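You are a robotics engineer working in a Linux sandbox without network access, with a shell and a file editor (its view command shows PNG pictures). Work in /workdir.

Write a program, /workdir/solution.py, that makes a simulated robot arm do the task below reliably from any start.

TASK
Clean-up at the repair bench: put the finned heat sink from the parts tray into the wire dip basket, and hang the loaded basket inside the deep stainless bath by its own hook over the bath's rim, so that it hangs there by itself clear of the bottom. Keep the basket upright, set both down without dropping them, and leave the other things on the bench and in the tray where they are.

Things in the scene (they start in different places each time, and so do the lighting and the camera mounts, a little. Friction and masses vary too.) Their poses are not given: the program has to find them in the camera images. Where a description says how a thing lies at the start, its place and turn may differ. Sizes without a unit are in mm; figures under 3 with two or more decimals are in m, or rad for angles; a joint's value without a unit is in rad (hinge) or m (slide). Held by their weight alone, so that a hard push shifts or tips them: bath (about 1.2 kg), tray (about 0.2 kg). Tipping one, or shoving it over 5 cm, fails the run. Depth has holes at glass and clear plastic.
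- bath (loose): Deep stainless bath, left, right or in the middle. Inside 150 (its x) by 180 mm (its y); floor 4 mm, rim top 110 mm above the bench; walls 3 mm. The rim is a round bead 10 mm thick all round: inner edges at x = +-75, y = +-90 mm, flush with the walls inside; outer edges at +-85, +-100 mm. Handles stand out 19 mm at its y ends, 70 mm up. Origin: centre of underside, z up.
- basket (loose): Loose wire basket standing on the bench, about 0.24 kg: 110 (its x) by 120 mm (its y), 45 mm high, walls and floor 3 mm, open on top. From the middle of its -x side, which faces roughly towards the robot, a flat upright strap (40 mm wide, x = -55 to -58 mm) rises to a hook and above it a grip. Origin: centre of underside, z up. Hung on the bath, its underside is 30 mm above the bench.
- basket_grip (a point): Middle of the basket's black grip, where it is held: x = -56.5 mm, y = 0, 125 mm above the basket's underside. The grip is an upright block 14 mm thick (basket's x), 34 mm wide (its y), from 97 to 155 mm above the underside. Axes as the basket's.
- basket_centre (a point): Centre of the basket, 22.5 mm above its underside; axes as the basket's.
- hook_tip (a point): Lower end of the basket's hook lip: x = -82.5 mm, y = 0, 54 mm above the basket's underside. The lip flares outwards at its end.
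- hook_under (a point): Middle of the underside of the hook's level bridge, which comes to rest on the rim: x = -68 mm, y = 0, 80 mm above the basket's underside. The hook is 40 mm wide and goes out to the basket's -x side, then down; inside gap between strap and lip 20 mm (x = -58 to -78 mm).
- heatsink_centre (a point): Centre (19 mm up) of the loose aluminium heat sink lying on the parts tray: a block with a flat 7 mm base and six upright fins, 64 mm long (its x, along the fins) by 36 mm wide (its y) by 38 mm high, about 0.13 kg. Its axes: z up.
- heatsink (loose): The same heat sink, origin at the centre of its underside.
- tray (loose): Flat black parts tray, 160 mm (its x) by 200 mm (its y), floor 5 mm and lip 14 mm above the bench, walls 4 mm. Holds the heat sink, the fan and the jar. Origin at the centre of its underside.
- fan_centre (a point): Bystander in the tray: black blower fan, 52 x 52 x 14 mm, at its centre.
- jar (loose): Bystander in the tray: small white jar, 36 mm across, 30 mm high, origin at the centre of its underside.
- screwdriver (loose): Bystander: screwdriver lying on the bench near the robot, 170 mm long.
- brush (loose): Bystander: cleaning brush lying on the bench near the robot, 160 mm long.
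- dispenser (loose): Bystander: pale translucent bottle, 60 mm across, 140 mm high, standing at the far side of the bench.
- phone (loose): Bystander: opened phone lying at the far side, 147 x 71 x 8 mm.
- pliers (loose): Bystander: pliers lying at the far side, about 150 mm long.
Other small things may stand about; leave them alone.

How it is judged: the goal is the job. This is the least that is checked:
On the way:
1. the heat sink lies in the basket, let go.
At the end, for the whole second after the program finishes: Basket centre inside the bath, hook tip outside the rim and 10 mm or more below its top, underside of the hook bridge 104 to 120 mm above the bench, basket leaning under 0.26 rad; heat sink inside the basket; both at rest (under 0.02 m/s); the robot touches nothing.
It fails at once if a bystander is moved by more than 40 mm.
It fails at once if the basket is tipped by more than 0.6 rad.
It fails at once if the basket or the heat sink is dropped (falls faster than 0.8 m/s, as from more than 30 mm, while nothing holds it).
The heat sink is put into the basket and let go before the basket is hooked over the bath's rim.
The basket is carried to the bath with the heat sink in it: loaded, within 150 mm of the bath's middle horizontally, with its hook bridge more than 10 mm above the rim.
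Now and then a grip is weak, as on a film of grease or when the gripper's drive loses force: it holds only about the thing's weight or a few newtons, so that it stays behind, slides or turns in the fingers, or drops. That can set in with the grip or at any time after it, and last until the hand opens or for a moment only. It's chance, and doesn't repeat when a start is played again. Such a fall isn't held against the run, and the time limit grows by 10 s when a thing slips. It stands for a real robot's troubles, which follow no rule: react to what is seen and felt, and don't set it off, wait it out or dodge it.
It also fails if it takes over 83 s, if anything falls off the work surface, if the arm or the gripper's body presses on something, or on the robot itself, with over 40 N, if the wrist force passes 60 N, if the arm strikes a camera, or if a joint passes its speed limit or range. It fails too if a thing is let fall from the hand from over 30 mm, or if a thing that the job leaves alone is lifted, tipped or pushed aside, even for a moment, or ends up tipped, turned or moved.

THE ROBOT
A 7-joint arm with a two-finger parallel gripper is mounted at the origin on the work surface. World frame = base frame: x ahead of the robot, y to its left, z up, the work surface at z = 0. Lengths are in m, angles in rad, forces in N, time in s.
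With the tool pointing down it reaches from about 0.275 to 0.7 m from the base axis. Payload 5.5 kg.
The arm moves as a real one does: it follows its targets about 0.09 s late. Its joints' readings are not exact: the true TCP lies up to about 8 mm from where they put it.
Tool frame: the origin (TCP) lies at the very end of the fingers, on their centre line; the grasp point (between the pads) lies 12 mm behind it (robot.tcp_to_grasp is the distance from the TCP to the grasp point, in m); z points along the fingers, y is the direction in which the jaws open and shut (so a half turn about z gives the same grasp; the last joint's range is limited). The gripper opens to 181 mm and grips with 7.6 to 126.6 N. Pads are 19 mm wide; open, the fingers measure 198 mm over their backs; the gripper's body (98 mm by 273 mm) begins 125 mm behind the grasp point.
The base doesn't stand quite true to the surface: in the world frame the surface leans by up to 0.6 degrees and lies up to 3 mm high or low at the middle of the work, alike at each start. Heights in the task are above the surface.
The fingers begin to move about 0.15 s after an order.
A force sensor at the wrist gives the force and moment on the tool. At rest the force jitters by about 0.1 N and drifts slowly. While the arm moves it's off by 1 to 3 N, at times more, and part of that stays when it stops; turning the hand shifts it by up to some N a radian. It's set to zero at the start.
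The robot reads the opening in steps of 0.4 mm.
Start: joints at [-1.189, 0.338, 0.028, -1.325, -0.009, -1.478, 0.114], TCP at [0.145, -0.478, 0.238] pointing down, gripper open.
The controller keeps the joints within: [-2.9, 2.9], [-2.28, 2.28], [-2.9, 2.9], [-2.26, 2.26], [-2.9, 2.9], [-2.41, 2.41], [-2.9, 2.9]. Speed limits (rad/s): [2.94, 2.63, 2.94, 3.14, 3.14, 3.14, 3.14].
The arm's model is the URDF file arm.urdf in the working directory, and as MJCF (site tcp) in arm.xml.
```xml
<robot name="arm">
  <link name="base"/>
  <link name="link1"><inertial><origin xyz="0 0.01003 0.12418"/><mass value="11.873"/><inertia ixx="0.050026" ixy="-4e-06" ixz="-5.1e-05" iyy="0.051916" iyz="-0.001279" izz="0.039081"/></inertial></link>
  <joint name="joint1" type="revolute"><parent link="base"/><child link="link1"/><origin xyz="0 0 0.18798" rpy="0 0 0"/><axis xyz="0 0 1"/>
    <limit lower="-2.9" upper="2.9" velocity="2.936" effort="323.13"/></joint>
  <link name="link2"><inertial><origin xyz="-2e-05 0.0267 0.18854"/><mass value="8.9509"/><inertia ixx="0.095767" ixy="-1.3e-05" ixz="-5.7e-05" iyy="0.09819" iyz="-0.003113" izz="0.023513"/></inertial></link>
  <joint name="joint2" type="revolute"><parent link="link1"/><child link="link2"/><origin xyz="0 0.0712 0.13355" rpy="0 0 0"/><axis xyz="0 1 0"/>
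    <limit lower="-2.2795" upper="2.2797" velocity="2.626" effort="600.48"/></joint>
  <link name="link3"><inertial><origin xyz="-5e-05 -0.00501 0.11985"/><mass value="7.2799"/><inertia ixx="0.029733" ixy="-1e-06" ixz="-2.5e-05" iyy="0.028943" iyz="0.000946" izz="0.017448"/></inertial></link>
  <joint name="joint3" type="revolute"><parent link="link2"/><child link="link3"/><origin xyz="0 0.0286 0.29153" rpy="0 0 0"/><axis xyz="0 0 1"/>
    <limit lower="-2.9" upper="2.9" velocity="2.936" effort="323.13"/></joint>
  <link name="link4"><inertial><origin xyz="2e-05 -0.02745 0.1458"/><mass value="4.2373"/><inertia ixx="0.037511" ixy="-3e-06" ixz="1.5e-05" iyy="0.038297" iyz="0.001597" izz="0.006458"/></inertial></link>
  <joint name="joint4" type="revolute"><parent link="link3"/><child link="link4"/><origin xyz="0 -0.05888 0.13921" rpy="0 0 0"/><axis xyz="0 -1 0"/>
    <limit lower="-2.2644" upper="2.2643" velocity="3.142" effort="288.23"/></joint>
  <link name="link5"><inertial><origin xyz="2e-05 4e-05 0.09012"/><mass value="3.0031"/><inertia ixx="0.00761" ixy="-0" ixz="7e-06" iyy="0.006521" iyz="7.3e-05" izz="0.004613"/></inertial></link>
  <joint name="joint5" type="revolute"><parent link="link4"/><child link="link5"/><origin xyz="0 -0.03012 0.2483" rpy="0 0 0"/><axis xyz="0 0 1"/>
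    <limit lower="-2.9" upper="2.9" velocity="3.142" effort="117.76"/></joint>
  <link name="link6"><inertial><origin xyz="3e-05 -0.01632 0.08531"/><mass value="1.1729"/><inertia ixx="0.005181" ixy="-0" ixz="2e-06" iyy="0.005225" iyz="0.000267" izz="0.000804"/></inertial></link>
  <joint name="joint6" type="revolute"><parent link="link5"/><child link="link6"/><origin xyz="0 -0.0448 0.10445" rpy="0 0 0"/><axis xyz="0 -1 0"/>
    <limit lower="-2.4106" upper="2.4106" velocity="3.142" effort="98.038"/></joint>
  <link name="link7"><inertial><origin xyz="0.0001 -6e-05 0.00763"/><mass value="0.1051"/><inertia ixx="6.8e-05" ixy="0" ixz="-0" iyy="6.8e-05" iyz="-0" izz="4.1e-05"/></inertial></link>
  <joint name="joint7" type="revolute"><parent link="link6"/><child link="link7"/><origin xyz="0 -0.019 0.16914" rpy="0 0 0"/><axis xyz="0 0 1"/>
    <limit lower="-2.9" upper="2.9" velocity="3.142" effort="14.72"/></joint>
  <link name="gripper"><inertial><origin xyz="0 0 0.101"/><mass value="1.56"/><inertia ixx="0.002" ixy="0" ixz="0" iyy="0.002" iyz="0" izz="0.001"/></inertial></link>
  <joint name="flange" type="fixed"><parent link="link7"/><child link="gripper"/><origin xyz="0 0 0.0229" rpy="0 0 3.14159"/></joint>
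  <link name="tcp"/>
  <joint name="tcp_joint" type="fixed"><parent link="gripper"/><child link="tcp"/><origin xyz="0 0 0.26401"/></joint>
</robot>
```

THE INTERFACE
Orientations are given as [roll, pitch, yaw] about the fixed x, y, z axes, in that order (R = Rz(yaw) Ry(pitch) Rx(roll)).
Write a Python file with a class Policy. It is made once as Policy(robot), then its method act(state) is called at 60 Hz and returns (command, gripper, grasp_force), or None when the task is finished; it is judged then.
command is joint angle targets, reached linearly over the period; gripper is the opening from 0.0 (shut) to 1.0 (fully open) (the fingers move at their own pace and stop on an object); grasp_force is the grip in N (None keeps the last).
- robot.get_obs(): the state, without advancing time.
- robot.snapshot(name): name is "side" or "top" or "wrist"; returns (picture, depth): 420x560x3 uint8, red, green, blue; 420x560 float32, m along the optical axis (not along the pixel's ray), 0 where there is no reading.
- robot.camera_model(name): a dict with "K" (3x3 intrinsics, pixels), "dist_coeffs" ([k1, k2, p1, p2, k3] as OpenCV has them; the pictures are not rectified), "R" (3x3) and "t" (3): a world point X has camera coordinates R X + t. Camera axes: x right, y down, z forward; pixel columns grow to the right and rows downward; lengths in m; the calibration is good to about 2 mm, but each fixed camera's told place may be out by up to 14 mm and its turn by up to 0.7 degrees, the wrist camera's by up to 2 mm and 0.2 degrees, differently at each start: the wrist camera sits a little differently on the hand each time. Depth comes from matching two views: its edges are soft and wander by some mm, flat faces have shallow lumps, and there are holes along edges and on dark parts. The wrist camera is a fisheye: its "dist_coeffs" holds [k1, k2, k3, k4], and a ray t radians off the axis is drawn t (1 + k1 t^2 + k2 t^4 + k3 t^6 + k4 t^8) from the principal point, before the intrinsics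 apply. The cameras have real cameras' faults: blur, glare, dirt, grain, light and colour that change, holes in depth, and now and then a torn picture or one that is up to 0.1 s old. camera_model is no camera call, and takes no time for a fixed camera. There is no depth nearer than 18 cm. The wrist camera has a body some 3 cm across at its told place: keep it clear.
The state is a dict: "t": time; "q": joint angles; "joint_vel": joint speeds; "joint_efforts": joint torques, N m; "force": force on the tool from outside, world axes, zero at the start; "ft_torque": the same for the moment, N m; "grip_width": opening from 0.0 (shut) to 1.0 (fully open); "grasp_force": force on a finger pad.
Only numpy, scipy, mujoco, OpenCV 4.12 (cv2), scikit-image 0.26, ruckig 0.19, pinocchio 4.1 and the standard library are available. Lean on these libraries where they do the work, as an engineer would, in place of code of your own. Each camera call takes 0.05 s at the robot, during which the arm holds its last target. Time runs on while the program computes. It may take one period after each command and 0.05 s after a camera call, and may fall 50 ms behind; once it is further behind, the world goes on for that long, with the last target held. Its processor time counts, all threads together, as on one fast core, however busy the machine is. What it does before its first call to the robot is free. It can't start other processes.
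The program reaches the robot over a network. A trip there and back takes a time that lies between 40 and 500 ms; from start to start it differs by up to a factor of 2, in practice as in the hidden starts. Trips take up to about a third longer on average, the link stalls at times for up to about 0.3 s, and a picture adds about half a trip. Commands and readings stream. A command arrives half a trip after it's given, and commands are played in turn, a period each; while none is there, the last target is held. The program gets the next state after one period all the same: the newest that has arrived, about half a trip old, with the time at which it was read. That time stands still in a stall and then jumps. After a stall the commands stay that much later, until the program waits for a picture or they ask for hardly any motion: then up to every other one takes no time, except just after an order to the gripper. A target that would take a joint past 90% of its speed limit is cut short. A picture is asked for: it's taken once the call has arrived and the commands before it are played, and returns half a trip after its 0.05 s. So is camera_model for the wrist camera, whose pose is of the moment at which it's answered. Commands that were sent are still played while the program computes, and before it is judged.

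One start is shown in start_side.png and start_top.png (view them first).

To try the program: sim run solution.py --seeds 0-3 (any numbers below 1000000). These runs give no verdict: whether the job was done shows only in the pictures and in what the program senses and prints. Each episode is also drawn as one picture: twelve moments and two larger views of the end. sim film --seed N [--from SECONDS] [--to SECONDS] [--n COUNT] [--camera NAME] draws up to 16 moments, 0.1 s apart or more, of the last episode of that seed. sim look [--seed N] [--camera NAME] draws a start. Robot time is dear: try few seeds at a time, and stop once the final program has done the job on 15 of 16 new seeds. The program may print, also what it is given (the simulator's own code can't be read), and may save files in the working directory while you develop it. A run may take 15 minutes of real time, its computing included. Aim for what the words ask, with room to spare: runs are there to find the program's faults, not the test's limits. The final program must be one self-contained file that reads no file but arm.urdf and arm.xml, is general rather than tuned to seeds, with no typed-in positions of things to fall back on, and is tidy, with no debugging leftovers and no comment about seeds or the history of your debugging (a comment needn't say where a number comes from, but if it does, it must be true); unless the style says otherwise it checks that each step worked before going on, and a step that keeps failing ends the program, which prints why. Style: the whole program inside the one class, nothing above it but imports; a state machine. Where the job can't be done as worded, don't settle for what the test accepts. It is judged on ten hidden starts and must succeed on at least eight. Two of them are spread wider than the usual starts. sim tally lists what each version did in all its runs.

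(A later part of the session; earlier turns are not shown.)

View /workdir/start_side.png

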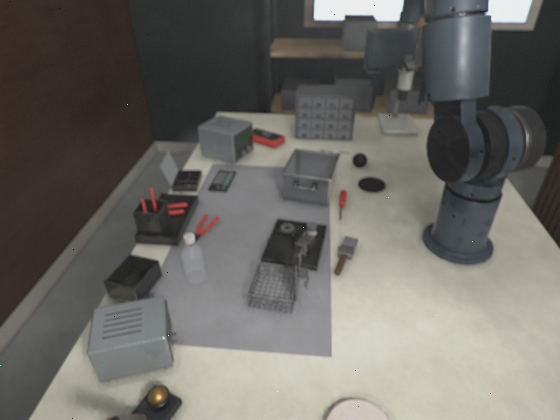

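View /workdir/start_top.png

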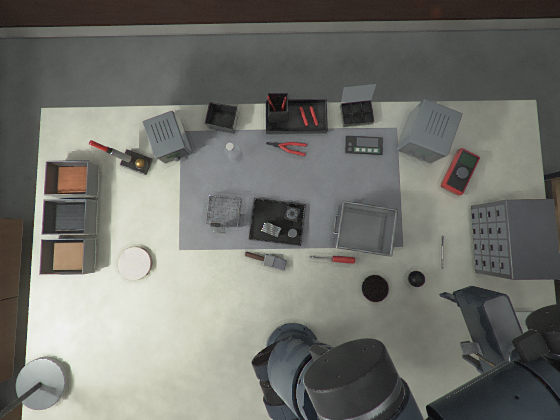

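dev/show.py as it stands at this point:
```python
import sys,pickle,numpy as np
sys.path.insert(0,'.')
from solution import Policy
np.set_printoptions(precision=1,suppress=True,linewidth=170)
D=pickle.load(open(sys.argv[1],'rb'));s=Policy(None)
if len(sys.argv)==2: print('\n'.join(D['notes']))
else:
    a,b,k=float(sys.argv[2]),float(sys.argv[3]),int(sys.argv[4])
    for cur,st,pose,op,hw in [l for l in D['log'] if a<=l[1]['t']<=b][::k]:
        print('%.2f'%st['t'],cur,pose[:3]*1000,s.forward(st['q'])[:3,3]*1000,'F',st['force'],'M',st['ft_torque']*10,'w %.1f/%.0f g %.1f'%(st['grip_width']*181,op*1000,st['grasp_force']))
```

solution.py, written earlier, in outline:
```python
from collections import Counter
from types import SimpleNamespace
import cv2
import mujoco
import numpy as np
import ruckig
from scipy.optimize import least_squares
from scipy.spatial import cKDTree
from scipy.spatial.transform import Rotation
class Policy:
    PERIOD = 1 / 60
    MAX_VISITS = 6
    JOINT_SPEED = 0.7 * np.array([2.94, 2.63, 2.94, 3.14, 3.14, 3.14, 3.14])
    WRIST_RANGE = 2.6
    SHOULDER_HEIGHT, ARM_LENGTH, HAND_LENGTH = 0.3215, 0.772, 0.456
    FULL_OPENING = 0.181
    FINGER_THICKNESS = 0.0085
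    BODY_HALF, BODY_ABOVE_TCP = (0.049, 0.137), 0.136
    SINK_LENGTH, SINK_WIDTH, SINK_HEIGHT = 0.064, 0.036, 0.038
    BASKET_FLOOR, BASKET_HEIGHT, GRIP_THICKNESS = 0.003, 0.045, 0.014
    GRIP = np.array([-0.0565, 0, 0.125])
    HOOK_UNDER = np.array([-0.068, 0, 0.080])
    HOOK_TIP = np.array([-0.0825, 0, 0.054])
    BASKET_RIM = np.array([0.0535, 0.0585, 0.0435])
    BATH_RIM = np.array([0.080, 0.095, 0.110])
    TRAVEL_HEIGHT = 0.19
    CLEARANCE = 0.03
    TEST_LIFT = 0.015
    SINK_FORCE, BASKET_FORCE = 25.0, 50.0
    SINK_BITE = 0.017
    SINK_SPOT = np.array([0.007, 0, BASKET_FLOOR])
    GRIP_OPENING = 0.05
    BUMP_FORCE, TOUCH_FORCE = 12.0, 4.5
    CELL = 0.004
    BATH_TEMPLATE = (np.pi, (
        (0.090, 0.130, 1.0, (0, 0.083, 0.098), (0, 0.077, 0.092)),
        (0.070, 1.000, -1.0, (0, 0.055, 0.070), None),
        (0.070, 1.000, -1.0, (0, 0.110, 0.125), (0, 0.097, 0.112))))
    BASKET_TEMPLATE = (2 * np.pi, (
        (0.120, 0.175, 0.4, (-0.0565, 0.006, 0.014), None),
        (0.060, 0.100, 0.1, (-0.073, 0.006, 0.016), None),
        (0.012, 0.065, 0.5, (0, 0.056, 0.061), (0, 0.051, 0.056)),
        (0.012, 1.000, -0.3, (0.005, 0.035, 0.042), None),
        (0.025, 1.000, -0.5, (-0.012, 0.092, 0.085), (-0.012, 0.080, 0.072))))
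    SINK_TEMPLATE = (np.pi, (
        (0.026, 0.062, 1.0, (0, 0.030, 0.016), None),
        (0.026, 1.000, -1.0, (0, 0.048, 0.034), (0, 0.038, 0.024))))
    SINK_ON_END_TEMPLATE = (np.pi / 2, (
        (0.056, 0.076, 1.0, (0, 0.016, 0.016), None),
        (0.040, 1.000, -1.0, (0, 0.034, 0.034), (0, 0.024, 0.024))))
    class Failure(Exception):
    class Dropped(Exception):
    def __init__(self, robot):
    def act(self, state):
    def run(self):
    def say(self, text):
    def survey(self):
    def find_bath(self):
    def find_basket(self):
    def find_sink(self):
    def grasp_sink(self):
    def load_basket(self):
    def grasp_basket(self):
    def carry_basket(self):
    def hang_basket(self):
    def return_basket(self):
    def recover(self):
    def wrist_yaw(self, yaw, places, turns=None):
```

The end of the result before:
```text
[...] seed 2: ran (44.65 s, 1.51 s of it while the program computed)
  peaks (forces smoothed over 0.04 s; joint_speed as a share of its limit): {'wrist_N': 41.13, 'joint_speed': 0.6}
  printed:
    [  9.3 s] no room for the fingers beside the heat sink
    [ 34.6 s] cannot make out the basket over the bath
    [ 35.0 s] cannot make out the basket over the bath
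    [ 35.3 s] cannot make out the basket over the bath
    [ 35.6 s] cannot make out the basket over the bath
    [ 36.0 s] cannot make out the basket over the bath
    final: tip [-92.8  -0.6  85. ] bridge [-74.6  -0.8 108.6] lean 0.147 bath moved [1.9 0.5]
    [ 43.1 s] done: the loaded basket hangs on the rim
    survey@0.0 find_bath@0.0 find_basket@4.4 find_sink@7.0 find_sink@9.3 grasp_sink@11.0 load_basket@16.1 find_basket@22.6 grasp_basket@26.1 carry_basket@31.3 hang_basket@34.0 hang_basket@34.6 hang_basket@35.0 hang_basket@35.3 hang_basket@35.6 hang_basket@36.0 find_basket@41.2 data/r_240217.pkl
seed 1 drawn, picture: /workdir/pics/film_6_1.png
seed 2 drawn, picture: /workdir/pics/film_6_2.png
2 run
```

```bash
cd /workdir; python dev/show.py data/r_086478.pkl; python dev/show.py data/r_240217.pkl; python dev/show.py data/r_240217.pkl 11 42 9
cat > dev/scans.py <<'E'
import sys,pickle,numpy as np,cv2
sys.path.insert(0,'.')
from solution import Policy
D=pickle.load(open(sys.argv[1],'rb'));s=Policy(None);s.rays=D['rays'];T=[]
S=[x for x in D['scans'] if x['name']=='wrist']
if len(sys.argv)>2: S=[S[int(i)] for i in sys.argv[2].split(',')]
for x in S[:12]:
    d=x['depth'];P=s.to_world(s.rays['wrist']*d.reshape(-1,1),s.forward(x['obs']['q'])@D['mount']);z=P[:,2].reshape(d.shape)
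    h=cv2.applyColorMap(np.clip((z+.01)/.25*255,0,255).astype('u1'),cv2.COLORMAP_TURBO);h[d==0]=0
    cr=lambda x:cv2.resize(x[110:270,190:370],None,fx=2.5,fy=2.5,interpolation=0)
    t=np.vstack([cr(x['img'][...,::-1]),cr(h)]);cv2.putText(t,'%s %.1f'%(x['state'],x['obs']['t']),(5,20),0,.6,(0,255,255),2);T.append(t)
while len(T)%4:T.append(T[0]*0)
cv2.imwrite('m.png',np.vstack([np.hstack(T[i:i+4]) for i in range(0,len(T),4)]))
E
python dev/scans.py data/r_240217.pkl 2,3,4,5,6,7,12,13
```

View /workdir/m.png

```text
0.0 search 3 0.788 [0.435 0.1  ] 0.229
0.0 search 5 0.787 [ 0.615 -0.3  ] -0.242
0.0 search 2 0.992 [0.447 0.44 ] 0.429
3.5 search 3 0.927 [0.439 0.08 ] 0.229
3.5 cover bath 0.979 [439.333  81.238  -5.374] 0.194 0.007
6.4 search 5 0.816 [ 0.619 -0.316] -0.242
6.4 cover basket 0.917 [ 617.736 -316.788   -4.746] -0.202 0.007
6.4 search 2 0.112 [-0.048  0.028] -1.271
6.4 search 2 0.016 [-0.044 -0.032] -0.285
10.0 search 2 0.815 [0.459 0.412] 0.429
13.3 lower 0.06 False 0.0
21.9 lower 0.08 False 0.0
23.6 lower 0.012 False 0.0
27.8 search 5 0.624 [ 0.618 -0.317] -0.142
27.8 cover basket 0.958 [ 620.027 -316.269   -4.743] -0.199 0.006
27.8 search 2 0.769 [0.004 0.   ] -0.071
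30.7 lower 0.06 False 0.0
32.5 cover basket 0.792 [ 621.291 -317.053   10.83 ] -0.201 0.011
32.5 inhand -0.0007418920336138991 grip [  0.362  -2.345 -17.605] hook [ 0.232  9.648 27.266] 0.011
35.9 cover bath 0.479 [441.706  81.67   -5.64 ] 0.192 0.004
36.2 cover bath 0.458 [441.574  81.981  -5.226] 0.201 0.003
36.5 cover bath 0.438 [441.212  81.634  -5.371] 0.206 0.004
36.8 cover bath 0.479 [441.702  81.733  -5.407] 0.195 0.004
37.1 cover bath 0.438 [441.798  81.487  -5.38 ] 0.195 0.004
37.4 cover bath 0.5 [441.876  81.602  -5.397] 0.197 0.004
0.0 search 3 0.786 [0.551 0.348] -0.171
0.0 search 5 0.803 [ 0.499 -0.068] -0.742
0.0 search 2 0.992 [ 0.627 -0.272] 0.529
4.4 search 3 0.924 [0.535 0.34 ] -0.171
4.4 cover bath 0.938 [534.023 340.603  -4.099] -0.186 0.011
7.0 search 5 0.83 [ 0.483 -0.072] -0.842
7.0 cover basket 0.917 [482.423 -74.228  -2.579] -0.827 0.002
7.0 search 2 0.121 [ 0.044 -0.032] 1.329
7.0 search 2 0.0 [-0.016  0.048] 0.115
9.3 search 2 0.753 [ 0.615 -0.28 ] 0.529
11.0 search 2 0.714 [ 0.608 -0.275] 0.529
14.3 lower 0.06 False 0.0
20.1 lower 0.08 False 0.0
21.8 lower 0.012 False 0.0
26.1 search 5 0.729 [ 0.482 -0.074] -0.842
26.1 cover basket 0.979 [482.686 -73.751  -3.264] -0.821 0.005
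26.1 search 2 0.752 [0.004 0.   ] -0.071
29.1 lower 0.06 False 0.0
31.3 cover basket 0.771 [482.403 -75.383  13.482] -0.833 0.006
31.3 inhand -0.0008631292801592489 grip [  0.31    1.28  -17.638] hook [  0.338 -10.535  27.28 ] 0.006
34.6 cover bath 0.5 [535.28  341.337  -3.963] -0.191 0.009
35.0 cover bath 0.5 [535.046 341.04   -4.713] -0.191 0.01
35.3 cover bath 0.479 [534.986 341.309  -3.928] -0.194 0.009
35.6 cover bath 0.5 [535.413 341.191  -3.929] -0.188 0.009
36.0 cover bath 0.5 [535.369 341.213  -3.943] -0.188 0.009
36.3 cover bath 0.542 [535.625 341.15   -3.908] -0.187 0.009
36.3 cover basket 0.771 [533.585 341.56  139.543] -0.18 0.015
36.3 inhand 0.0005809025819745184 grip [  0.214   1.77  -17.494] hook [  0.126 -10.401  27.329] 0.015
36.3 search 2 0.961 [0.008 0.   ] -0.071
39.0 lower 0.03 False 0.0
40.3 lower 0.008 False 0.0
43.1 cover bath 0.958 [535.902 341.151  -3.957] -0.186 0.008
43.1 cover basket 0.875 [517.044 344.005  15.617] -0.191 0.149
43.1 search 2 0.804 [0.016 0.   ] 0.029
11.00 grasp_sink [ 560.9 -309.2  190. ] [ 560.7 -309.4  190. ] F [-1.   2.3 -0.2] M [-0.1 -0.  -0. ] w 49.9/60 g 0.0
11.16 grasp_sink [ 570.  -303.5  190. ] [ 560.7 -309.4  190. ] F [-1.2  2.2 -0.1] M [-0.1  0.  -0.1] w 49.9/60 g 0.0
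11.32 grasp_sink [ 591.7 -289.9  190. ] [ 560.7 -309.   189.2] F [-2.   1.5  1. ] M [-0.9  0.5 -0.1] w 52.5/60 g 0.0
11.46 grasp_sink [ 609.  -279.1  190. ] [ 568.8 -303.2  188.5] F [-2.6  2.1  0.2] M [-0.9  1.4 -0.1] w 59.6/60 g 0.0
11.61 grasp_sink [ 612.2 -277.1  190. ] [ 591.7 -289.8  189.2] F [-1.2  3.  -0.2] M [-0.1 -0.4 -0. ] w 59.9/60 g 0.0
11.76 grasp_sink [ 612.2 -277.1  186.1] [ 609.4 -278.1  185.8] F [0.8 4.1 0.3] M [ 0.6 -1.5  0.1] w 59.9/60 g 0.0
11.92 grasp_sink [ 612.2 -277.1  164.4] [ 611.7 -275.8  185.2] F [-1.3  3.1 -0.5] M [ 0.3 -0.1  0. ] w 59.9/60 g 0.0
12.05 grasp_sink [ 612.2 -277.1  128.3] [ 613.7 -276.5  184.1] F [-0.8  2.1  2.3] M [-0.5 -0.3  0. ] w 59.9/60 g 0.0
12.22 grasp_sink [ 612.2 -277.1   95.7] [ 614.5 -276.8  160. ] F [0.2 2.1 1.4] M [-0.3 -0.1  0. ] w 59.9/60 g 0.0
12.36 grasp_sink [ 612.2 -277.1   81.4] [ 614.  -276.6  128.1] F [-1.4  3.3  0.2] M [-0.3  0.2  0. ] w 59.9/60 g 0.0
12.52 grasp_sink [ 612.2 -277.1   80.4] [ 613.8 -276.5   97.7] F [-0.5  1.1 -1.8] M [-0.2  0.1 -0. ] w 59.9/60 g 0.0
12.67 grasp_sink [ 612.2 -277.1   80.4] [ 613.3 -276.3   83.8] F [-1.3  2.2 -0.7] M [-0.2  0.1 -0. ] w 59.9/60 g 0.0
12.81 grasp_sink [ 612.2 -277.1   80.4] [ 613.8 -276.5   82.4] F [-1.3  2.5  0.3] M [-0.3  0.  -0. ] w 59.9/60 g 0.0
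12.94 grasp_sink [ 612.2 -277.1   80.4] [ 613.8 -276.5   82.2] F [-1.3  2.4  0.3] M [-0.2  0.  -0. ] w 59.9/60 g 0.0
13.12 grasp_sink [ 612.2 -277.1   80.1] [ 612.8 -276.2   80.8] F [-1.1  2.6 -0.1] M [-0.2  0.  -0.1] w 59.9/60 g 0.0
13.25 grasp_sink [ 612.2 -277.1   73. ] [ 612.7 -276.1   80.4] F [-1.5  2.6  0.3] M [-0.2 -0.1 -0. ] w 59.9/60 g 0.0
13.42 grasp_sink [ 612.2 -277.1   64. ] [ 613.2 -276.3   79.1] F [-1.5  2.1  0.8] M [-0.2 -0.  -0. ] w 59.9/60 g 0.0
13.57 grasp_sink [ 612.2 -277.1   55. ] [ 612.6 -276.1   70.9] F [-1.7  3.2 -0.2] M [0.1 0.3 0. ] w 59.9/60 g 0.0
13.71 grasp_sink [ 612.2 -277.1   46. ] [ 612.3 -276.5   62.4] F [-1.7  2.1 -0.2] M [-0.2 -0.1 -0.1] w 59.9/60 g 0.0
13.87 grasp_sink [ 612.2 -277.1   37. ] [ 612.3 -276.7   53. ] F [-1.2  2.3 -0.5] M [-0.3  0.  -0. ] w 59.9/60 g 0.0
14.02 grasp_sink [ 612.2 -277.1   28. ] [ 612.3 -276.7   44.1] F [-1.6  1.8 -0.2] M [-0.1 -0.  -0.1] w 59.9/60 g 0.0
14.14 grasp_sink [ 612.2 -277.1   20.8] [ 612.3 -276.7   36.7] F [-0.6  2.7  0.4] M [-0.3 -0.  -0. ] w 59.9/60 g 0.0
14.31 grasp_sink [ 612.2 -277.1   20.4] [ 612.5 -276.7   27.3] F [-0.5  3.2 -0.4] M [-0.2 -0.1  0.1] w 59.9/60 g 0.0
14.46 grasp_sink [ 612.2 -277.1   20.4] [ 611.7 -276.5   20. ] F [-1.4  2.8 -0.9] M [-0.1  0.2  0. ] w 59.9/60 g 0.0
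14.61 grasp_sink [ 612.2 -277.1   20.4] [ 611.8 -276.5   19.3] F [-0.9  2.5  0.3] M [-0.3 -0.  -0. ] w 59.9/0 g 0.0
14.75 grasp_sink [ 612.2 -277.1   20.4] [ 611.7 -276.8   19.4] F [-0.9  2.2  0.2] M [-0.5  0.  -0. ] w 59.9/0 g 0.0
14.92 grasp_sink [ 612.2 -277.1   20.4] [ 611.7 -276.8   19.4] F [-1.3  2.6 -0.1] M [-0.2  0.   0. ] w 41.7/0 g 0.0
15.07 grasp_sink [ 612.2 -277.1   20.4] [ 611.7 -276.8   19.4] F [-1.2  2.9  1.1] M [ 0.1 -0.1  0.1] w 36.1/0 g 24.9
15.22 grasp_sink [ 612.2 -277.1   23.1] [ 611.7 -276.8   19.4] F [-1.1  2.6  1. ] M [-0.1 -0.   0. ] w 36.1/0 g 24.9
15.37 grasp_sink [ 612.2 -277.1   33.1] [ 611.7 -276.9   19.4] F [-1.1  2.8  1. ] M [-0.1 -0.1  0. ] w 36.1/0 g 24.9
15.52 grasp_sink [ 612.2 -277.1   35.4] [ 609.3 -276.6   21. ] F [-2.1  2.6 -2.6] M [0.1 0.8 0. ] w 36.1/0 g 24.9
15.65 grasp_sink [ 612.2 -277.1   35.4] [ 610.5 -277.1   31.5] F [-0.7  2.7 -0.2] M [-0.3 -0.2 -0. ] w 36.1/0 g 24.9
16.11 load_basket [ 612.2 -277.1   36.1] [ 611.9 -277.6   36.1] F [-1.7  2.6 -1.1] M [-0.2 -0.  -0.1] w 36.1/0 g 24.9
16.28 load_basket [ 612.2 -277.1   48.8] [ 612.5 -277.8   36.5] F [-0.9  2.5 -1.4] M [-0.3  0.   0. ] w 36.1/0 g 24.9
16.43 load_basket [ 612.2 -277.1   75. ] [ 611.5 -277.4   37.4] F [-1.   2.6 -2.1] M [-0.2 -0.1 -0. ] w 36.1/0 g 24.9
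16.57 load_basket [ 612.2 -277.1   93.4] [ 609.5 -276.7   49. ] F [-1.4  1.8 -3.1] M [-0.1  0.2 -0. ] w 36.1/0 g 24.9
16.71 load_basket [ 612.2 -277.1   96. ] [ 611.2 -277.3   74.2] F [-2.2  2.1 -1.2] M [-0.2 -0.1  0. ] w 36.1/0 g 24.9
16.79 load_basket [ 608.8 -274.3   96. ] [ 612.6 -277.8   87.8] F [-1.5  2.   0.1] M [-0.2 -0.1 -0. ] w 36.1/0 g 24.9
17.01 load_basket [ 593.9 -261.7   96. ] [ 612.4 -277.7   96.2] F [-1.2  2.5 -1.6] M [-0.1  0.3 -0. ] w 36.1/0 g 24.9
17.18 load_basket [ 567.9 -239.8   96. ] [ 612.3 -277.7   96.4] F [-0.2  1.5 -1.3] M [-0.8 -2.   0. ] w 36.1/0 g 24.9
17.32 load_basket [ 539.8 -216.1   96. ] [ 603.6 -273.4   94.7] F [ 0.1  2.3 -1.2] M [-1.5 -1.2  0.1] w 36.1/0 g 24.9
17.48 load_basket [ 511.6 -192.4   96. ] [ 581.2 -255.5   94.4] F [ 0.2  1.3 -2.4] M [-0.9 -0.7 -0. ] w 36.1/0 g 24.9
17.63 load_basket [ 483.4 -168.7   96. ] [ 553.7 -231.6   97. ] F [-0.8  1.2  0.4] M [-0.1  0.1 -0.1] w 36.1/0 g 24.9
17.78 load_basket [ 458.4 -147.6   96. ] [ 526.2 -207.7   97.9] F [-1.2  2.  -2.4] M [-0.1 -0.  -0.1] w 36.1/0 g 24.9
17.93 load_basket [ 444.8 -136.2   96. ] [ 499.7 -185.1   97.6] F [-1.2  1.1 -1.3] M [-0.2  0.1 -0.1] w 36.1/0 g 24.9
18.07 load_basket [ 442.4 -134.1   96. ] [ 473.5 -162.8   97.7] F [ 0.2  1.6 -0.4] M [ 0.3  0.7 -0.2] w 36.1/0 g 24.9
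18.23 load_basket [ 444.9 -131.1   96. ] [ 451.7 -143.8   98.9] F [ 0.4  1.4 -1.3] M [ 1.   1.5 -0.2] w 36.1/0 g 24.9
18.37 load_basket [ 458.3 -114.7   96. ] [ 444.1 -136.8   99.4] F [-0.6  1.2 -0.4] M [ 0.7  1.3 -0.2] w 36.1/0 g 24.9
18.52 load_basket [476.6 -92.3  96. ] [ 444.5 -135.2   98.9] F [ 0.1  0.3 -1.6] M [-1.2  0.4 -0.1] w 36.1/0 g 24.9
18.68 load_basket [486.3 -80.4  96. ] [ 450.3 -123.2   96.2] F [-0.6 -1.  -1.3] M [-1.5  1.3 -0.1] w 36.1/0 g 24.9
18.83 load_basket [487.2 -79.4  96. ] [471.2 -98.9  95.6] F [ 1.9  1.5 -1.6] M [ 0.4 -0.5 -0.1] w 36.1/0 g 24.9
18.97 load_basket [487.2 -79.4  96. ] [483.6 -82.7  94.8] F [ 1.4  2.8 -1.9] M [ 1.6 -1.1 -0.1] w 36.1/0 g 24.9
18.97 load_basket [487.2 -79.4  96. ] [483.6 -82.7  94.8] F [ 1.4  2.8 -1.9] M [ 1.6 -1.1 -0.1] w 36.1/0 g 24.9
19.27 load_basket [487.2 -79.4  92.2] [486.3 -78.8  94.8] F [ 0.1  0.5 -1.5] M [-0.1  0.1 -0.1] w 36.1/0 g 24.9
19.41 load_basket [487.2 -79.4  80.6] [486.2 -78.8  94.8] F [ 0.1  0.7 -1.5] M [-0.2  0.  -0.1] w 36.1/0 g 24.9
19.56 load_basket [487.2 -79.4  68.6] [488.4 -79.   94.7] F [-0.7  0.8 -1.3] M [-0.2  1.8 -0.1] w 36.1/0 g 24.9
19.73 load_basket [487.2 -79.4  56.6] [490.7 -79.7  82.1] F [-0.2  0.5 -0.8] M [-0.1  0.4  0. ] w 36.1/0 g 24.9
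19.87 load_basket [487.2 -79.4  44.6] [487.8 -79.8  68.4] F [-0.3  1.2 -1.8] M [-0.2  0.4 -0.1] w 36.1/0 g 24.9
20.03 load_basket [487.2 -79.4  37.5] [487.5 -79.8  54.6] F [-0.2  0.6 -0.6] M [-0.1  0.1 -0.1] w 36.1/0 g 24.9
20.18 load_basket [487.2 -79.4  36.7] [487.2 -79.8  42.7] F [ 0.3  1.2 -1.5] M [-0.1 -0.1 -0.1] w 36.1/0 g 24.9
20.33 load_basket [487.2 -79.4  34.9] [486.  -79.7  36.4] F [ 0.1  0.4 -1.8] M [-0.1  0.4 -0.1] w 36.1/0 g 24.9
20.48 load_basket [487.2 -79.4  33.1] [487.5 -79.5  36.4] F [ 0.6  1.  -1.1] M [-0.1 -0.  -0. ] w 36.1/0 g 24.9
20.63 load_basket [487.2 -79.4  31.3] [487.6 -79.5  35.4] F [ 0.1  1.1 -1. ] M [-0.1  0.3 -0. ] w 36.1/0 g 24.9
20.78 load_basket [487.2 -79.4  29.5] [487.4 -79.5  33.3] F [ 0.2  0.8 -1.5] M [-0.1  0.2 -0.1] w 36.1/0 g 24.9
20.93 load_basket [487.2 -79.4  27.7] [487.1 -79.5  31.2] F [ 0.1  0.9 -1. ] M [-0.2  0.2 -0.1] w 36.1/0 g 24.9
21.07 load_basket [487.2 -79.4  25.9] [487.1 -79.5  29.5] F [ 0.2  1.2 -1.2] M [-0.2  0.2 -0.1] w 36.1/0 g 24.9
21.23 load_basket [487.2 -79.4  24.1] [487.1 -79.5  27.5] F [-0.2  1.2 -1.3] M [-0.2  0.1 -0.1] w 36.1/0 g 24.9
21.38 load_basket [487.2 -79.4  22.3] [487.1 -79.5  25.7] F [ 0.3  0.9 -1.5] M [-0.1  0.1 -0. ] w 36.1/0 g 24.9
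21.50 load_basket [487.2 -79.4  20.5] [487.1 -79.5  24.3] F [ 0.6  0.8 -1.2] M [-0.2  0.2 -0. ] w 36.1/0 g 24.9
21.68 load_basket [487.2 -79.4  18.7] [487.1 -79.5  22.1] F [-0.1  0.6 -0.7] M [-0.2  0.2 -0.1] w 36.1/0 g 24.9
21.82 load_basket [487.2 -79.4  17.4] [487.1 -79.5  20.4] F [ 0.5  0.1 -1.2] M [-0.2  0.1 -0.1] w 36.1/0 g 24.9
21.98 load_basket [487.2 -79.4  17.4] [487.2 -79.5  18.7] F [-1.   2.7 18.5] M [ 5.5  6.9 -0.2] w 36.1/41 g 24.9
22.13 load_basket [487.2 -79.4  17.4] [487.4 -79.6  18.5] F [-5.5  2.2 41. ] M [ 4.1 17.   0.6] w 35.7/47 g 25.0
22.28 load_basket [487.2 -79.4  17.4] [487.5 -79.5  17.8] F [0.2 0.2 0.4] M [-0.4  0.2 -0. ] w 38.7/52 g 0.0
22.43 load_basket [487.2 -79.4  17.4] [487.1 -79.5  17.3] F [ 0.1  0.2 -0.1] M [-0.1  0.2 -0.1] w 43.9/52 g 0.0
22.57 find_basket [487.2 -79.4  17.4] [487.1 -79.5  17.3] F [0.3 0.3 0. ] M [-0.2  0.1 -0.1] w 49.9/52 g 0.0
22.73 find_basket [487.2 -79.4  22.8] [487.1 -79.5  17.3] F [0.2 0.4 0.1] M [-0.1  0.2  0. ] w 51.8/52 g 0.0
22.88 find_basket [487.2 -79.4  46.6] [487.1 -79.5  17.3] F [ 0.4  0.2 -0. ] M [-0.2  0.2 -0.1] w 52.1/52 g 0.0
23.03 find_basket [487.2 -79.4  83.3] [481.  -79.2  19. ] F [-1.2  0.3 -2.5] M [-0.2  0.9 -0.1] w 52.1/52 g 0.0
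23.18 find_basket [487.2 -79.4 120.8] [479.1 -79.   43.2] F [ 1.4  0.2 -0.7] M [-0.2 -0.1 -0.1] w 52.1/52 g 0.0
23.32 find_basket [487.2 -79.4 157.8] [481.8 -79.2  80.1] F [0.5 1.1 0.1] M [-0.1 -0.2 -0.1] w 52.1/52 g 0.0
23.48 find_basket [487.2 -79.4 183.4] [482.7 -79.2 120.4] F [ 0.6  1.3 -0. ] M [-0.2 -0.1 -0. ] w 52.1/52 g 0.0
23.63 find_basket [487.2 -79.4 190. ] [483.5 -79.3 156.7] F [0.3 0.4 1.4] M [-0.1  0.  -0.1] w 52.1/52 g 0.0
23.77 find_basket [487.  -79.5 190. ] [485.1 -79.4 180.4] F [1.2 1.2 2.2] M [-0.2 -0.   0. ] w 52.1/50 g 0.0
23.90 find_basket [485.5 -80.8 190. ] [485.5 -79.4 187. ] F [0.1 0.7 1.3] M [-0.2  0.1 -0.1] w 52.1/50 g 0.0
24.07 find_basket [482.1 -83.6 190. ] [485.2 -79.4 187.6] F [ 0.3  0.8 -0.4] M [ 0.1  0.1 -0.1] w 50.6/50 g 0.0
24.23 find_basket [476.9 -87.8 190. ] [485.5 -81.1 189.7] F [0.4 0.8 0.6] M [-0.1  0.1 -0.1] w 49.9/50 g 0.0
24.38 find_basket [470.3 -93.  190. ] [484.3 -83.9 191.9] F [0.6 0.7 0.2] M [-0.1 -0.3 -0.2] w 49.9/50 g 0.0
24.53 find_basket [463.4 -98.1 190. ] [478.3 -87.7 191.8] F [0.2 0.7 1. ] M [-0.1 -0.1 -0.1] w 49.9/50 g 0.0
24.68 find_basket [ 456.5 -103.1  190. ] [472.1 -92.6 191.7] F [ 0.1  0.8 -0.7] M [-0.2  0.1 -0.1] w 49.9/50 g 0.0
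24.82 find_basket [ 449.7 -107.8  190. ] [465.6 -97.6 191.9] F [-0.8  3.2 -0.6] M [-0.2  0.1 -0.1] w 49.9/50 g 0.0
24.98 find_basket [ 444.4 -111.4  190. ] [ 458.4 -102.9  191.9] F [-0.8  3.5 -0.3] M [-0.3  0.  -0.1] w 49.9/50 g 0.0
25.06 find_basket [ 440.9 -113.7  190. ] [ 454.5 -105.6  191.9] F [-1.6  2.6 -0.3] M [-0.3  0.1 -0. ] w 49.9/50 g 0.0
25.27 find_basket [ 439.3 -114.7  190. ] [ 446.2 -111.2  192.2] F [-1.9  1.7 -0.5] M [-0.5  0.6  0.2] w 49.9/50 g 0.0
25.42 find_basket [ 439.1 -114.8  190. ] [ 444.2 -112.7  192.1] F [-1.2  3.  -0.1] M [-0.3 -0.2  0.1] w 49.9/50 g 0.0
25.57 find_basket [ 439.1 -114.8  190. ] [ 441.3 -114.4  192. ] F [-1.8  2.6  0.7] M [-0.3  0.2  0.1] w 49.9/50 g 0.0
25.73 find_basket [ 439.1 -114.8  190. ] [ 440.4 -114.8  191.5] F [-1.9  2.6  0.2] M [-0.3 -0.   0.1] w 49.9/50 g 0.0
26.37 grasp_basket [ 439.2 -113.6  190. ] [ 439.4 -114.4  190.2] F [-1.5  2.3 -0.2] M [-0.2  0.   0.1] w 49.9/50 g 0.0
26.60 grasp_basket [440.1 -98.7 190. ] [ 439.3 -114.3  190.1] F [-1.5  2.3 -0. ] M [-0.2  0.1  0.1] w 49.9/50 g 0.0
26.73 grasp_basket [441.9 -67.9 190. ] [ 439.3 -114.3  190.1] F [-1.5  2.2  0.2] M [-0.2 -0.1  0. ] w 49.9/50 g 0.0
26.88 grasp_basket [443.5 -41.3 190. ] [ 439.  -110.6  189.7] F [-1.9  0.4 -0.6] M [-2.2  0.2 -0. ] w 49.9/50 g 0.0
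27.05 grasp_basket [443.9 -33.1 190. ] [440.8 -81.1 189.8] F [-1.6  2.9 -0.7] M [-0.6  0.   0. ] w 49.9/50 g 0.0
27.20 grasp_basket [444.  -33.  188.8] [442.9 -49.5 190.4] F [-0.8  3.5 -1.3] M [ 1.2 -0.1  0.1] w 49.9/50 g 0.0
27.35 grasp_basket [444.  -33.  176.8] [444.  -33.6 190.4] F [-1.9  4.1 -0.4] M [ 1.1 -0.1  0.1] w 49.9/50 g 0.0
27.51 grasp_basket [444. -33. 166.] [444.8 -32.5 189.8] F [-1.9  2.8  0.9] M [-0.1 -0.   0.1] w 49.9/50 g 0.0
27.65 grasp_basket [444.  -33.  165.4] [445.5 -32.4 181.2] F [-2.3  2.   0.5] M [-0.3 -0.   0. ] w 49.9/50 g 0.0
27.81 grasp_basket [444.  -33.  165.4] [442.9 -32.6 166.5] F [-2.   1.5 -1.3] M [-0.2  0.2  0.1] w 49.9/50 g 0.0
27.95 grasp_basket [444.  -33.  164.2] [443.1 -32.6 164.4] F [-1.8  2.5  0.3] M [-0.3 -0.2 -0. ] w 49.9/50 g 0.0
28.09 grasp_basket [444.  -33.  155.9] [443.1 -32.5 164.4] F [-1.9  2.7 -0.1] M [-0.2 -0.   0. ] w 49.9/50 g 0.0
28.26 grasp_basket [444.  -33.  146.9] [445.7 -32.4 163.9] F [-1.   2.3  1.1] M [-0.2 -0.5 -0. ] w 49.9/50 g 0.0
28.36 grasp_basket [444.  -33.  137.9] [445.6 -32.4 159. ] F [-1.6  2.3  1.1] M [-0.3 -0.  -0. ] w 49.9/50 g 0.0
28.56 grasp_basket [444.  -33.  128.9] [443.4 -32.5 146. ] F [-1.5  2.5 -0.5] M [-0.3  0.3  0.1] w 49.9/50 g 0.0
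28.70 grasp_basket [444.  -33.  119.9] [444.8 -32.5 140.6] F [-0.6  2.2  0.6] M [-0.3 -0.3  0. ] w 49.9/50 g 0.0
28.86 grasp_basket [444.  -33.  110.9] [444.  -32.5 130.8] F [-1.5  3.  -0. ] M [-0.3  0.1  0.1] w 49.9/50 g 0.0
29.00 grasp_basket [444.  -33.  105.4] [444.  -32.5 122.1] F [-1.3  2.4  0.3] M [-0.2 -0.  -0. ] w 49.9/50 g 0.0
29.15 grasp_basket [444.  -33.  105.4] [444.  -32.5 113.1] F [-1.5  2.4  0.5] M [-0.3 -0.1  0. ] w 49.9/50 g 0.0
29.31 grasp_basket [444.  -33.  105.4] [443.3 -32.5 105.3] F [-1.8  2.6 -1. ] M [-0.2  0.1 -0. ] w 49.9/50 g 0.0
29.46 grasp_basket [444.  -33.  105.4] [443.4 -32.5 104.5] F [-1.9  2.7 -0. ] M [-0.2 -0.1 -0. ] w 49.9/0 g 0.0
29.61 grasp_basket [444.  -33.  105.4] [443.4 -32.5 104.5] F [-1.9  2.6  0.1] M [-0.2 -0.1 -0. ] w 49.9/0 g 0.0
29.76 grasp_basket [444.  -33.  105.4] [443.3 -32.9 104.6] F [-2.2  2.6  0.1] M [-0.3  0.  -0.1] w 39.8/0 g 0.0
29.91 grasp_basket [444.  -33.  105.4] [443.2 -33.2 104.6] F [-1.9  3.2 -2.9] M [ 1.2 -0.2  0.3] w 13.8/0 g 50.0
30.03 grasp_basket [444.  -33.  105.4] [443.3 -33.3 104.6] F [-2.   2.6 -3. ] M [ 0.9  0.8 -0. ] w 13.8/0 g 50.0
30.21 grasp_basket [444.  -33.  110.1] [443.3 -33.3 104.6] F [-2.   2.6 -3. ] M [0.9 0.8 0.1] w 13.8/0 g 50.0
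30.35 grasp_basket [444.  -33.  119.4] [443.3 -33.3 104.6] F [-2.   2.5 -2.9] M [ 0.8  0.7 -0. ] w 13.8/0 g 50.0
30.51 grasp_basket [444.  -33.  120.4] [440.2 -33.4 109.1] F [-3.4  2.5 -4.9] M [ 1.1  4.1 -0.2] w 13.8/0 g 50.0
30.63 grasp_basket [444.  -33.  120.4] [443.8 -33.3 118.9] F [-1.9  2.3 -2.1] M [0.9 0.1 0.1] w 13.8/0 g 50.0
30.63 grasp_basket [444.  -33.  120.4] [443.8 -33.3 118.9] F [-1.9  2.3 -2.1] M [0.9 0.1 0.1] w 13.8/0 g 50.0
31.40 carry_basket [444. -33. 121.] [444.1 -33.2 121.2] F [-1.7  2.7 -3.7] M [0.9 1.6 0.1] w 13.8/0 g 50.0
31.54 carry_basket [444.  -33.  133.8] [444.4 -33.2 120.9] F [-1.8  2.5 -3.8] M [1.  1.4 0. ] w 13.8/0 g 50.0
31.69 carry_basket [444.  -33.  165.4] [443.2 -33.3 121.3] F [-1.9  2.5 -4.2] M [1.1 0.9 0.1] w 13.8/0 g 50.0
31.85 carry_basket [444.  -33.  202.9] [441.3 -33.4 133.6] F [-0.9  2.9 -6. ] M [1.3 0.5 0.1] w 13.8/0 g 50.0
31.99 carry_basket [444.  -33.  234.4] [441.8 -33.4 164. ] F [-1.4  2.7 -4.9] M [1.  1.3 0. ] w 13.8/0 g 50.0
32.14 carry_basket [444.  -33.  247.1] [443.5 -33.3 203.1] F [-1.6  2.7 -2.8] M [1.  1.1 0.1] w 13.8/0 g 50.0
32.30 carry_basket [444.  -32.6 247.8] [444.9 -33.2 235.7] F [-1.1  3.1 -1.4] M [1.  0.8 0. ] w 13.8/0 g 50.0
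32.44 carry_basket [444.9 -21.9 247.8] [445.  -33.2 246.3] F [-1.9  2.9 -2.4] M [ 0.9  0.6 -0. ] w 13.8/0 g 50.0
32.60 carry_basket [447.6   8.6 247.8] [444.  -33.1 246.8] F [-2.1  0.7 -3.3] M [-1.5  1.3 -0.3] w 13.8/0 g 50.0
32.73 carry_basket [451.5  52.4 247.8] [444.3 -28.3 247.2] F [-2.3  0.  -3.5] M [-2.4  1.5 -0.2] w 13.8/0 g 50.0
32.90 carry_basket [455.5  97.2 247.8] [446.1  -0.6 248.3] F [-3.7  0.4 -5.4] M [-1.5  2.  -0.2] w 13.8/0 g 50.0
33.04 carry_basket [459.4 142.1 247.8] [450.5  40.1 251. ] F [-2.2  2.2 -2.6] M [0.6 1.4 0.1] w 13.8/0 g 50.0
33.19 carry_basket [463.4 186.9 247.8] [454.4  85.8 251. ] F [-0.8  1.8 -4.6] M [0.7 1.6 0.1] w 13.8/0 g 50.0
33.35 carry_basket [467.4 231.7 247.8] [458.6 133.2 251. ] F [-0.7  3.4 -3.7] M [0.4 1.6 0.1] w 13.8/0 g 50.0
33.47 carry_basket [471.3 276.5 247.8] [461.7 168.1 251.1] F [-1.3  2.5 -2. ] M [0.3 1.7 0.2] w 13.8/0 g 50.0
33.65 carry_basket [475.1 318.9 247.8] [466.6 222.8 251.4] F [-3.1  2.7 -3.8] M [0.2 1.7 0.1] w 13.8/0 g 50.0
33.80 carry_basket [477.4 345.1 247.8] [470.6 267.6 251.6] F [-3.2  2.5 -3.2] M [0.  1.6 0.1] w 13.8/0 g 50.0
33.94 carry_basket [478.  352.  247.8] [474.3 309.  251.6] F [-1.9  1.7 -3.8] M [1.7 1.6 0.2] w 13.8/0 g 50.0
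34.10 hang_basket [478.  352.1 247.8] [477.2 341.9 249.7] F [-1.9  5.3 -2.9] M [2.8 1.4 0.5] w 13.8/0 g 50.0
34.25 hang_basket [478.  352.1 247.8] [478.  351.8 248.5] F [-2.2  3.  -3.6] M [1.6 1.6 0.3] w 13.8/0 g 50.0
36.44 hang_basket [477.9 352.1 247.4] [478.1 351.9 247.9] F [-3.   2.  -3.6] M [-0.1  1.6  0.2] w 13.8/0 g 50.0
36.58 hang_basket [476.4 352.5 238.2] [478.1 352.  247.9] F [-2.9  2.1 -3.7] M [-0.1  1.6  0.1] w 13.8/0 g 50.0
36.73 hang_basket [473.9 353.2 223.4] [478.2 352.  247.8] F [-3.9  1.3 -2.9] M [-1.6  3.7  0.1] w 13.8/0 g 50.0
36.88 hang_basket [471.4 353.8 208.6] [478.8 352.6 237.1] F [-1.5  2.2 -3.4] M [0.4 0.5 0.3] w 13.8/0 g 50.0
37.04 hang_basket [468.9 354.5 193.8] [474.9 351.  219.1] F [-2.3  2.8 -3.3] M [-0.3  1.6  0.2] w 13.8/0 g 50.0
37.19 hang_basket [466.8 355.1 181.3] [472.6 351.9 204.9] F [-2.5  1.3 -3.6] M [0.1 1.5 0.1] w 13.8/0 g 50.0
37.33 hang_basket [466.5 355.2 179.5] [470.3 352.8 191.9] F [-2.1  2.6 -3.2] M [-0.   1.3  0.3] w 13.8/0 g 50.0
37.49 hang_basket [466.5 355.2 179.5] [466.6 353.6 179.6] F [-3.   1.8 -4.9] M [-0.1  2.4  0.1] w 13.8/0 g 50.0
37.59 hang_basket [466.5 355.2 178.8] [466.4 354.3 178.8] F [-2.5  2.  -2.8] M [0.4 1.2 0.2] w 13.8/0 g 50.0
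37.59 hang_basket [466.5 355.2 174.5] [466.4 354.3 178.8] F [-2.5  2.  -2.8] M [0.4 1.2 0.2] w 13.8/0 g 50.0
37.92 hang_basket [466.5 355.2 170. ] [466.6 355.1 179.5] F [-2.8  1.7 -3.1] M [0.  1.7 0.2] w 13.8/0 g 50.0
38.09 hang_basket [466.5 355.2 165.5] [467.4 356.1 178.6] F [-2.5  2.3 -2.9] M [0.3 1.  0.2] w 13.8/0 g 50.0
38.23 hang_basket [466.5 355.2 161. ] [466.9 355.6 175. ] F [-3.1  2.  -3.3] M [-0.4  1.9  0.2] w 13.8/0 g 50.0
38.39 hang_basket [466.5 355.2 156.5] [467.  355.7 171. ] F [-2.8  2.3 -3.5] M [-0.2  1.6  0.1] w 13.8/0 g 50.0
38.54 hang_basket [466.5 355.2 152. ] [467.  355.7 166.4] F [-2.8  3.  -3.6] M [-0.2  1.6  0.2] w 13.8/0 g 50.0
38.67 hang_basket [466.5 355.2 147.5] [466.5 355.6 161.2] F [-2.6  2.6 -4.1] M [-0.2  1.8  0.2] w 13.8/0 g 50.0
38.83 hang_basket [466.5 355.2 143. ] [466.3 355.6 155.5] F [-2.5  2.3 -4.2] M [-0.1  1.6  0.2] w 13.8/0 g 50.0
38.99 hang_basket [466.5 355.2 141.5] [466.3 355.6 150.7] F [-2.8  2.3 -3.8] M [-0.2  1.6  0.3] w 13.8/0 g 50.0
39.14 hang_basket [466.5 355.2 140.3] [466.3 355.6 146.2] F [-2.7  2.4 -3.7] M [-0.2  1.6  0.2] w 13.8/0 g 50.0
39.28 hang_basket [466.5 355.2 139.1] [466.2 355.5 142.1] F [-3.   2.  -4.6] M [0.  1.5 0.2] w 13.8/0 g 50.0
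39.44 hang_basket [466.5 355.2 137.9] [466.3 355.6 140.7] F [-2.4  1.9 -3.6] M [0.  1.5 0.1] w 13.8/0 g 50.0
39.58 hang_basket [466.5 355.2 136.7] [466.4 355.7 139.9] F [-3.   1.8 -3.6] M [-0.2  1.6  0.1] w 13.8/0 g 50.0
39.74 hang_basket [466.5 355.2 135.5] [466.3 355.6 138.5] F [-2.9  2.  -3.6] M [-0.1  1.6  0.2] w 13.8/0 g 50.0
39.87 hang_basket [466.5 355.2 134.3] [466.3 355.6 137.4] F [-2.9  2.3 -3.9] M [-0.1  1.6  0.2] w 13.8/0 g 50.0
40.04 hang_basket [466.5 355.2 133.1] [466.3 355.6 136. ] F [-3.5  2.  -3.6] M [-0.1  1.6  0.2] w 13.8/0 g 50.0
40.19 hang_basket [466.5 355.2 131.9] [466.3 355.6 134.9] F [-2.7  1.9 -3.5] M [-0.2  1.5  0.1] w 13.8/0 g 50.0
40.34 hang_basket [466.5 355.2 131.5] [466.3 355.6 133.6] F [-2.7  2.2 -3.6] M [-0.1  1.6  0.2] w 13.8/17 g 50.0
40.49 hang_basket [466.5 355.2 131.5] [466.4 355.6 132.6] F [-3.8  1.6  9.4] M [-1.9  5.3  0.3] w 13.8/30 g 50.0
40.63 hang_basket [466.5 355.2 131.5] [466.5 355.7 132.4] F [-5.9 -0.6 22.5] M [-7.7 12.8  0.4] w 13.8/44 g 50.1
40.79 hang_basket [466.5 355.2 131.5] [466.9 356.1 132.2] F [-1.6  2.7  0.1] M [-0.9 -2.8  0.1] w 16.8/50 g 0.6
40.94 hang_basket [466.5 355.2 131.5] [466.5 355.7 131.5] F [-2.1  2.2 -1.3] M [-0.6 -2.1  0.2] w 29.0/50 g 0.6
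41.08 hang_basket [466.5 355.2 131.5] [466.5 355.7 131.4] F [-1.4  2.2 -1.2] M [-0.9 -2.8  0.2] w 42.1/50 g 0.6
41.23 find_basket [466.5 355.2 132.7] [466.5 355.7 131.4] F [-1.9  2.2 -1.1] M [-0.8 -2.5  0.2] w 49.5/50 g 0.5
41.38 find_basket [466.5 355.2 147.5] [466.5 355.7 131.4] F [-2.6  2.5 -0.2] M [-0.5 -0.4  0.2] w 49.9/50 g 0.1
41.52 find_basket [466.5 355.2 173.3] [466.5 355.7 131.4] F [-2.5  2.3 -0.3] M [-0.5 -0.3  0.2] w 49.9/50 g 0.1
41.69 find_basket [466.5 355.2 188.7] [462.4 352.3 133.7] F [-2.   1.3 -3.7] M [-0.8 -2.5  0.3] w 49.9/50 g 0.7
41.83 find_basket [466.6 355.1 190. ] [462.7 352.7 152.9] F [-1.7  1.7 -3.3] M [-0.8 -4.   0.2] w 49.9/50 g 0.8
41.98 find_basket [470.8 349.6 190. ] [464.5 354.4 178.8] F [-3.   2.5  1.3] M [-0.1 -0.2  0.2] w 49.9/50 g 0.0
```

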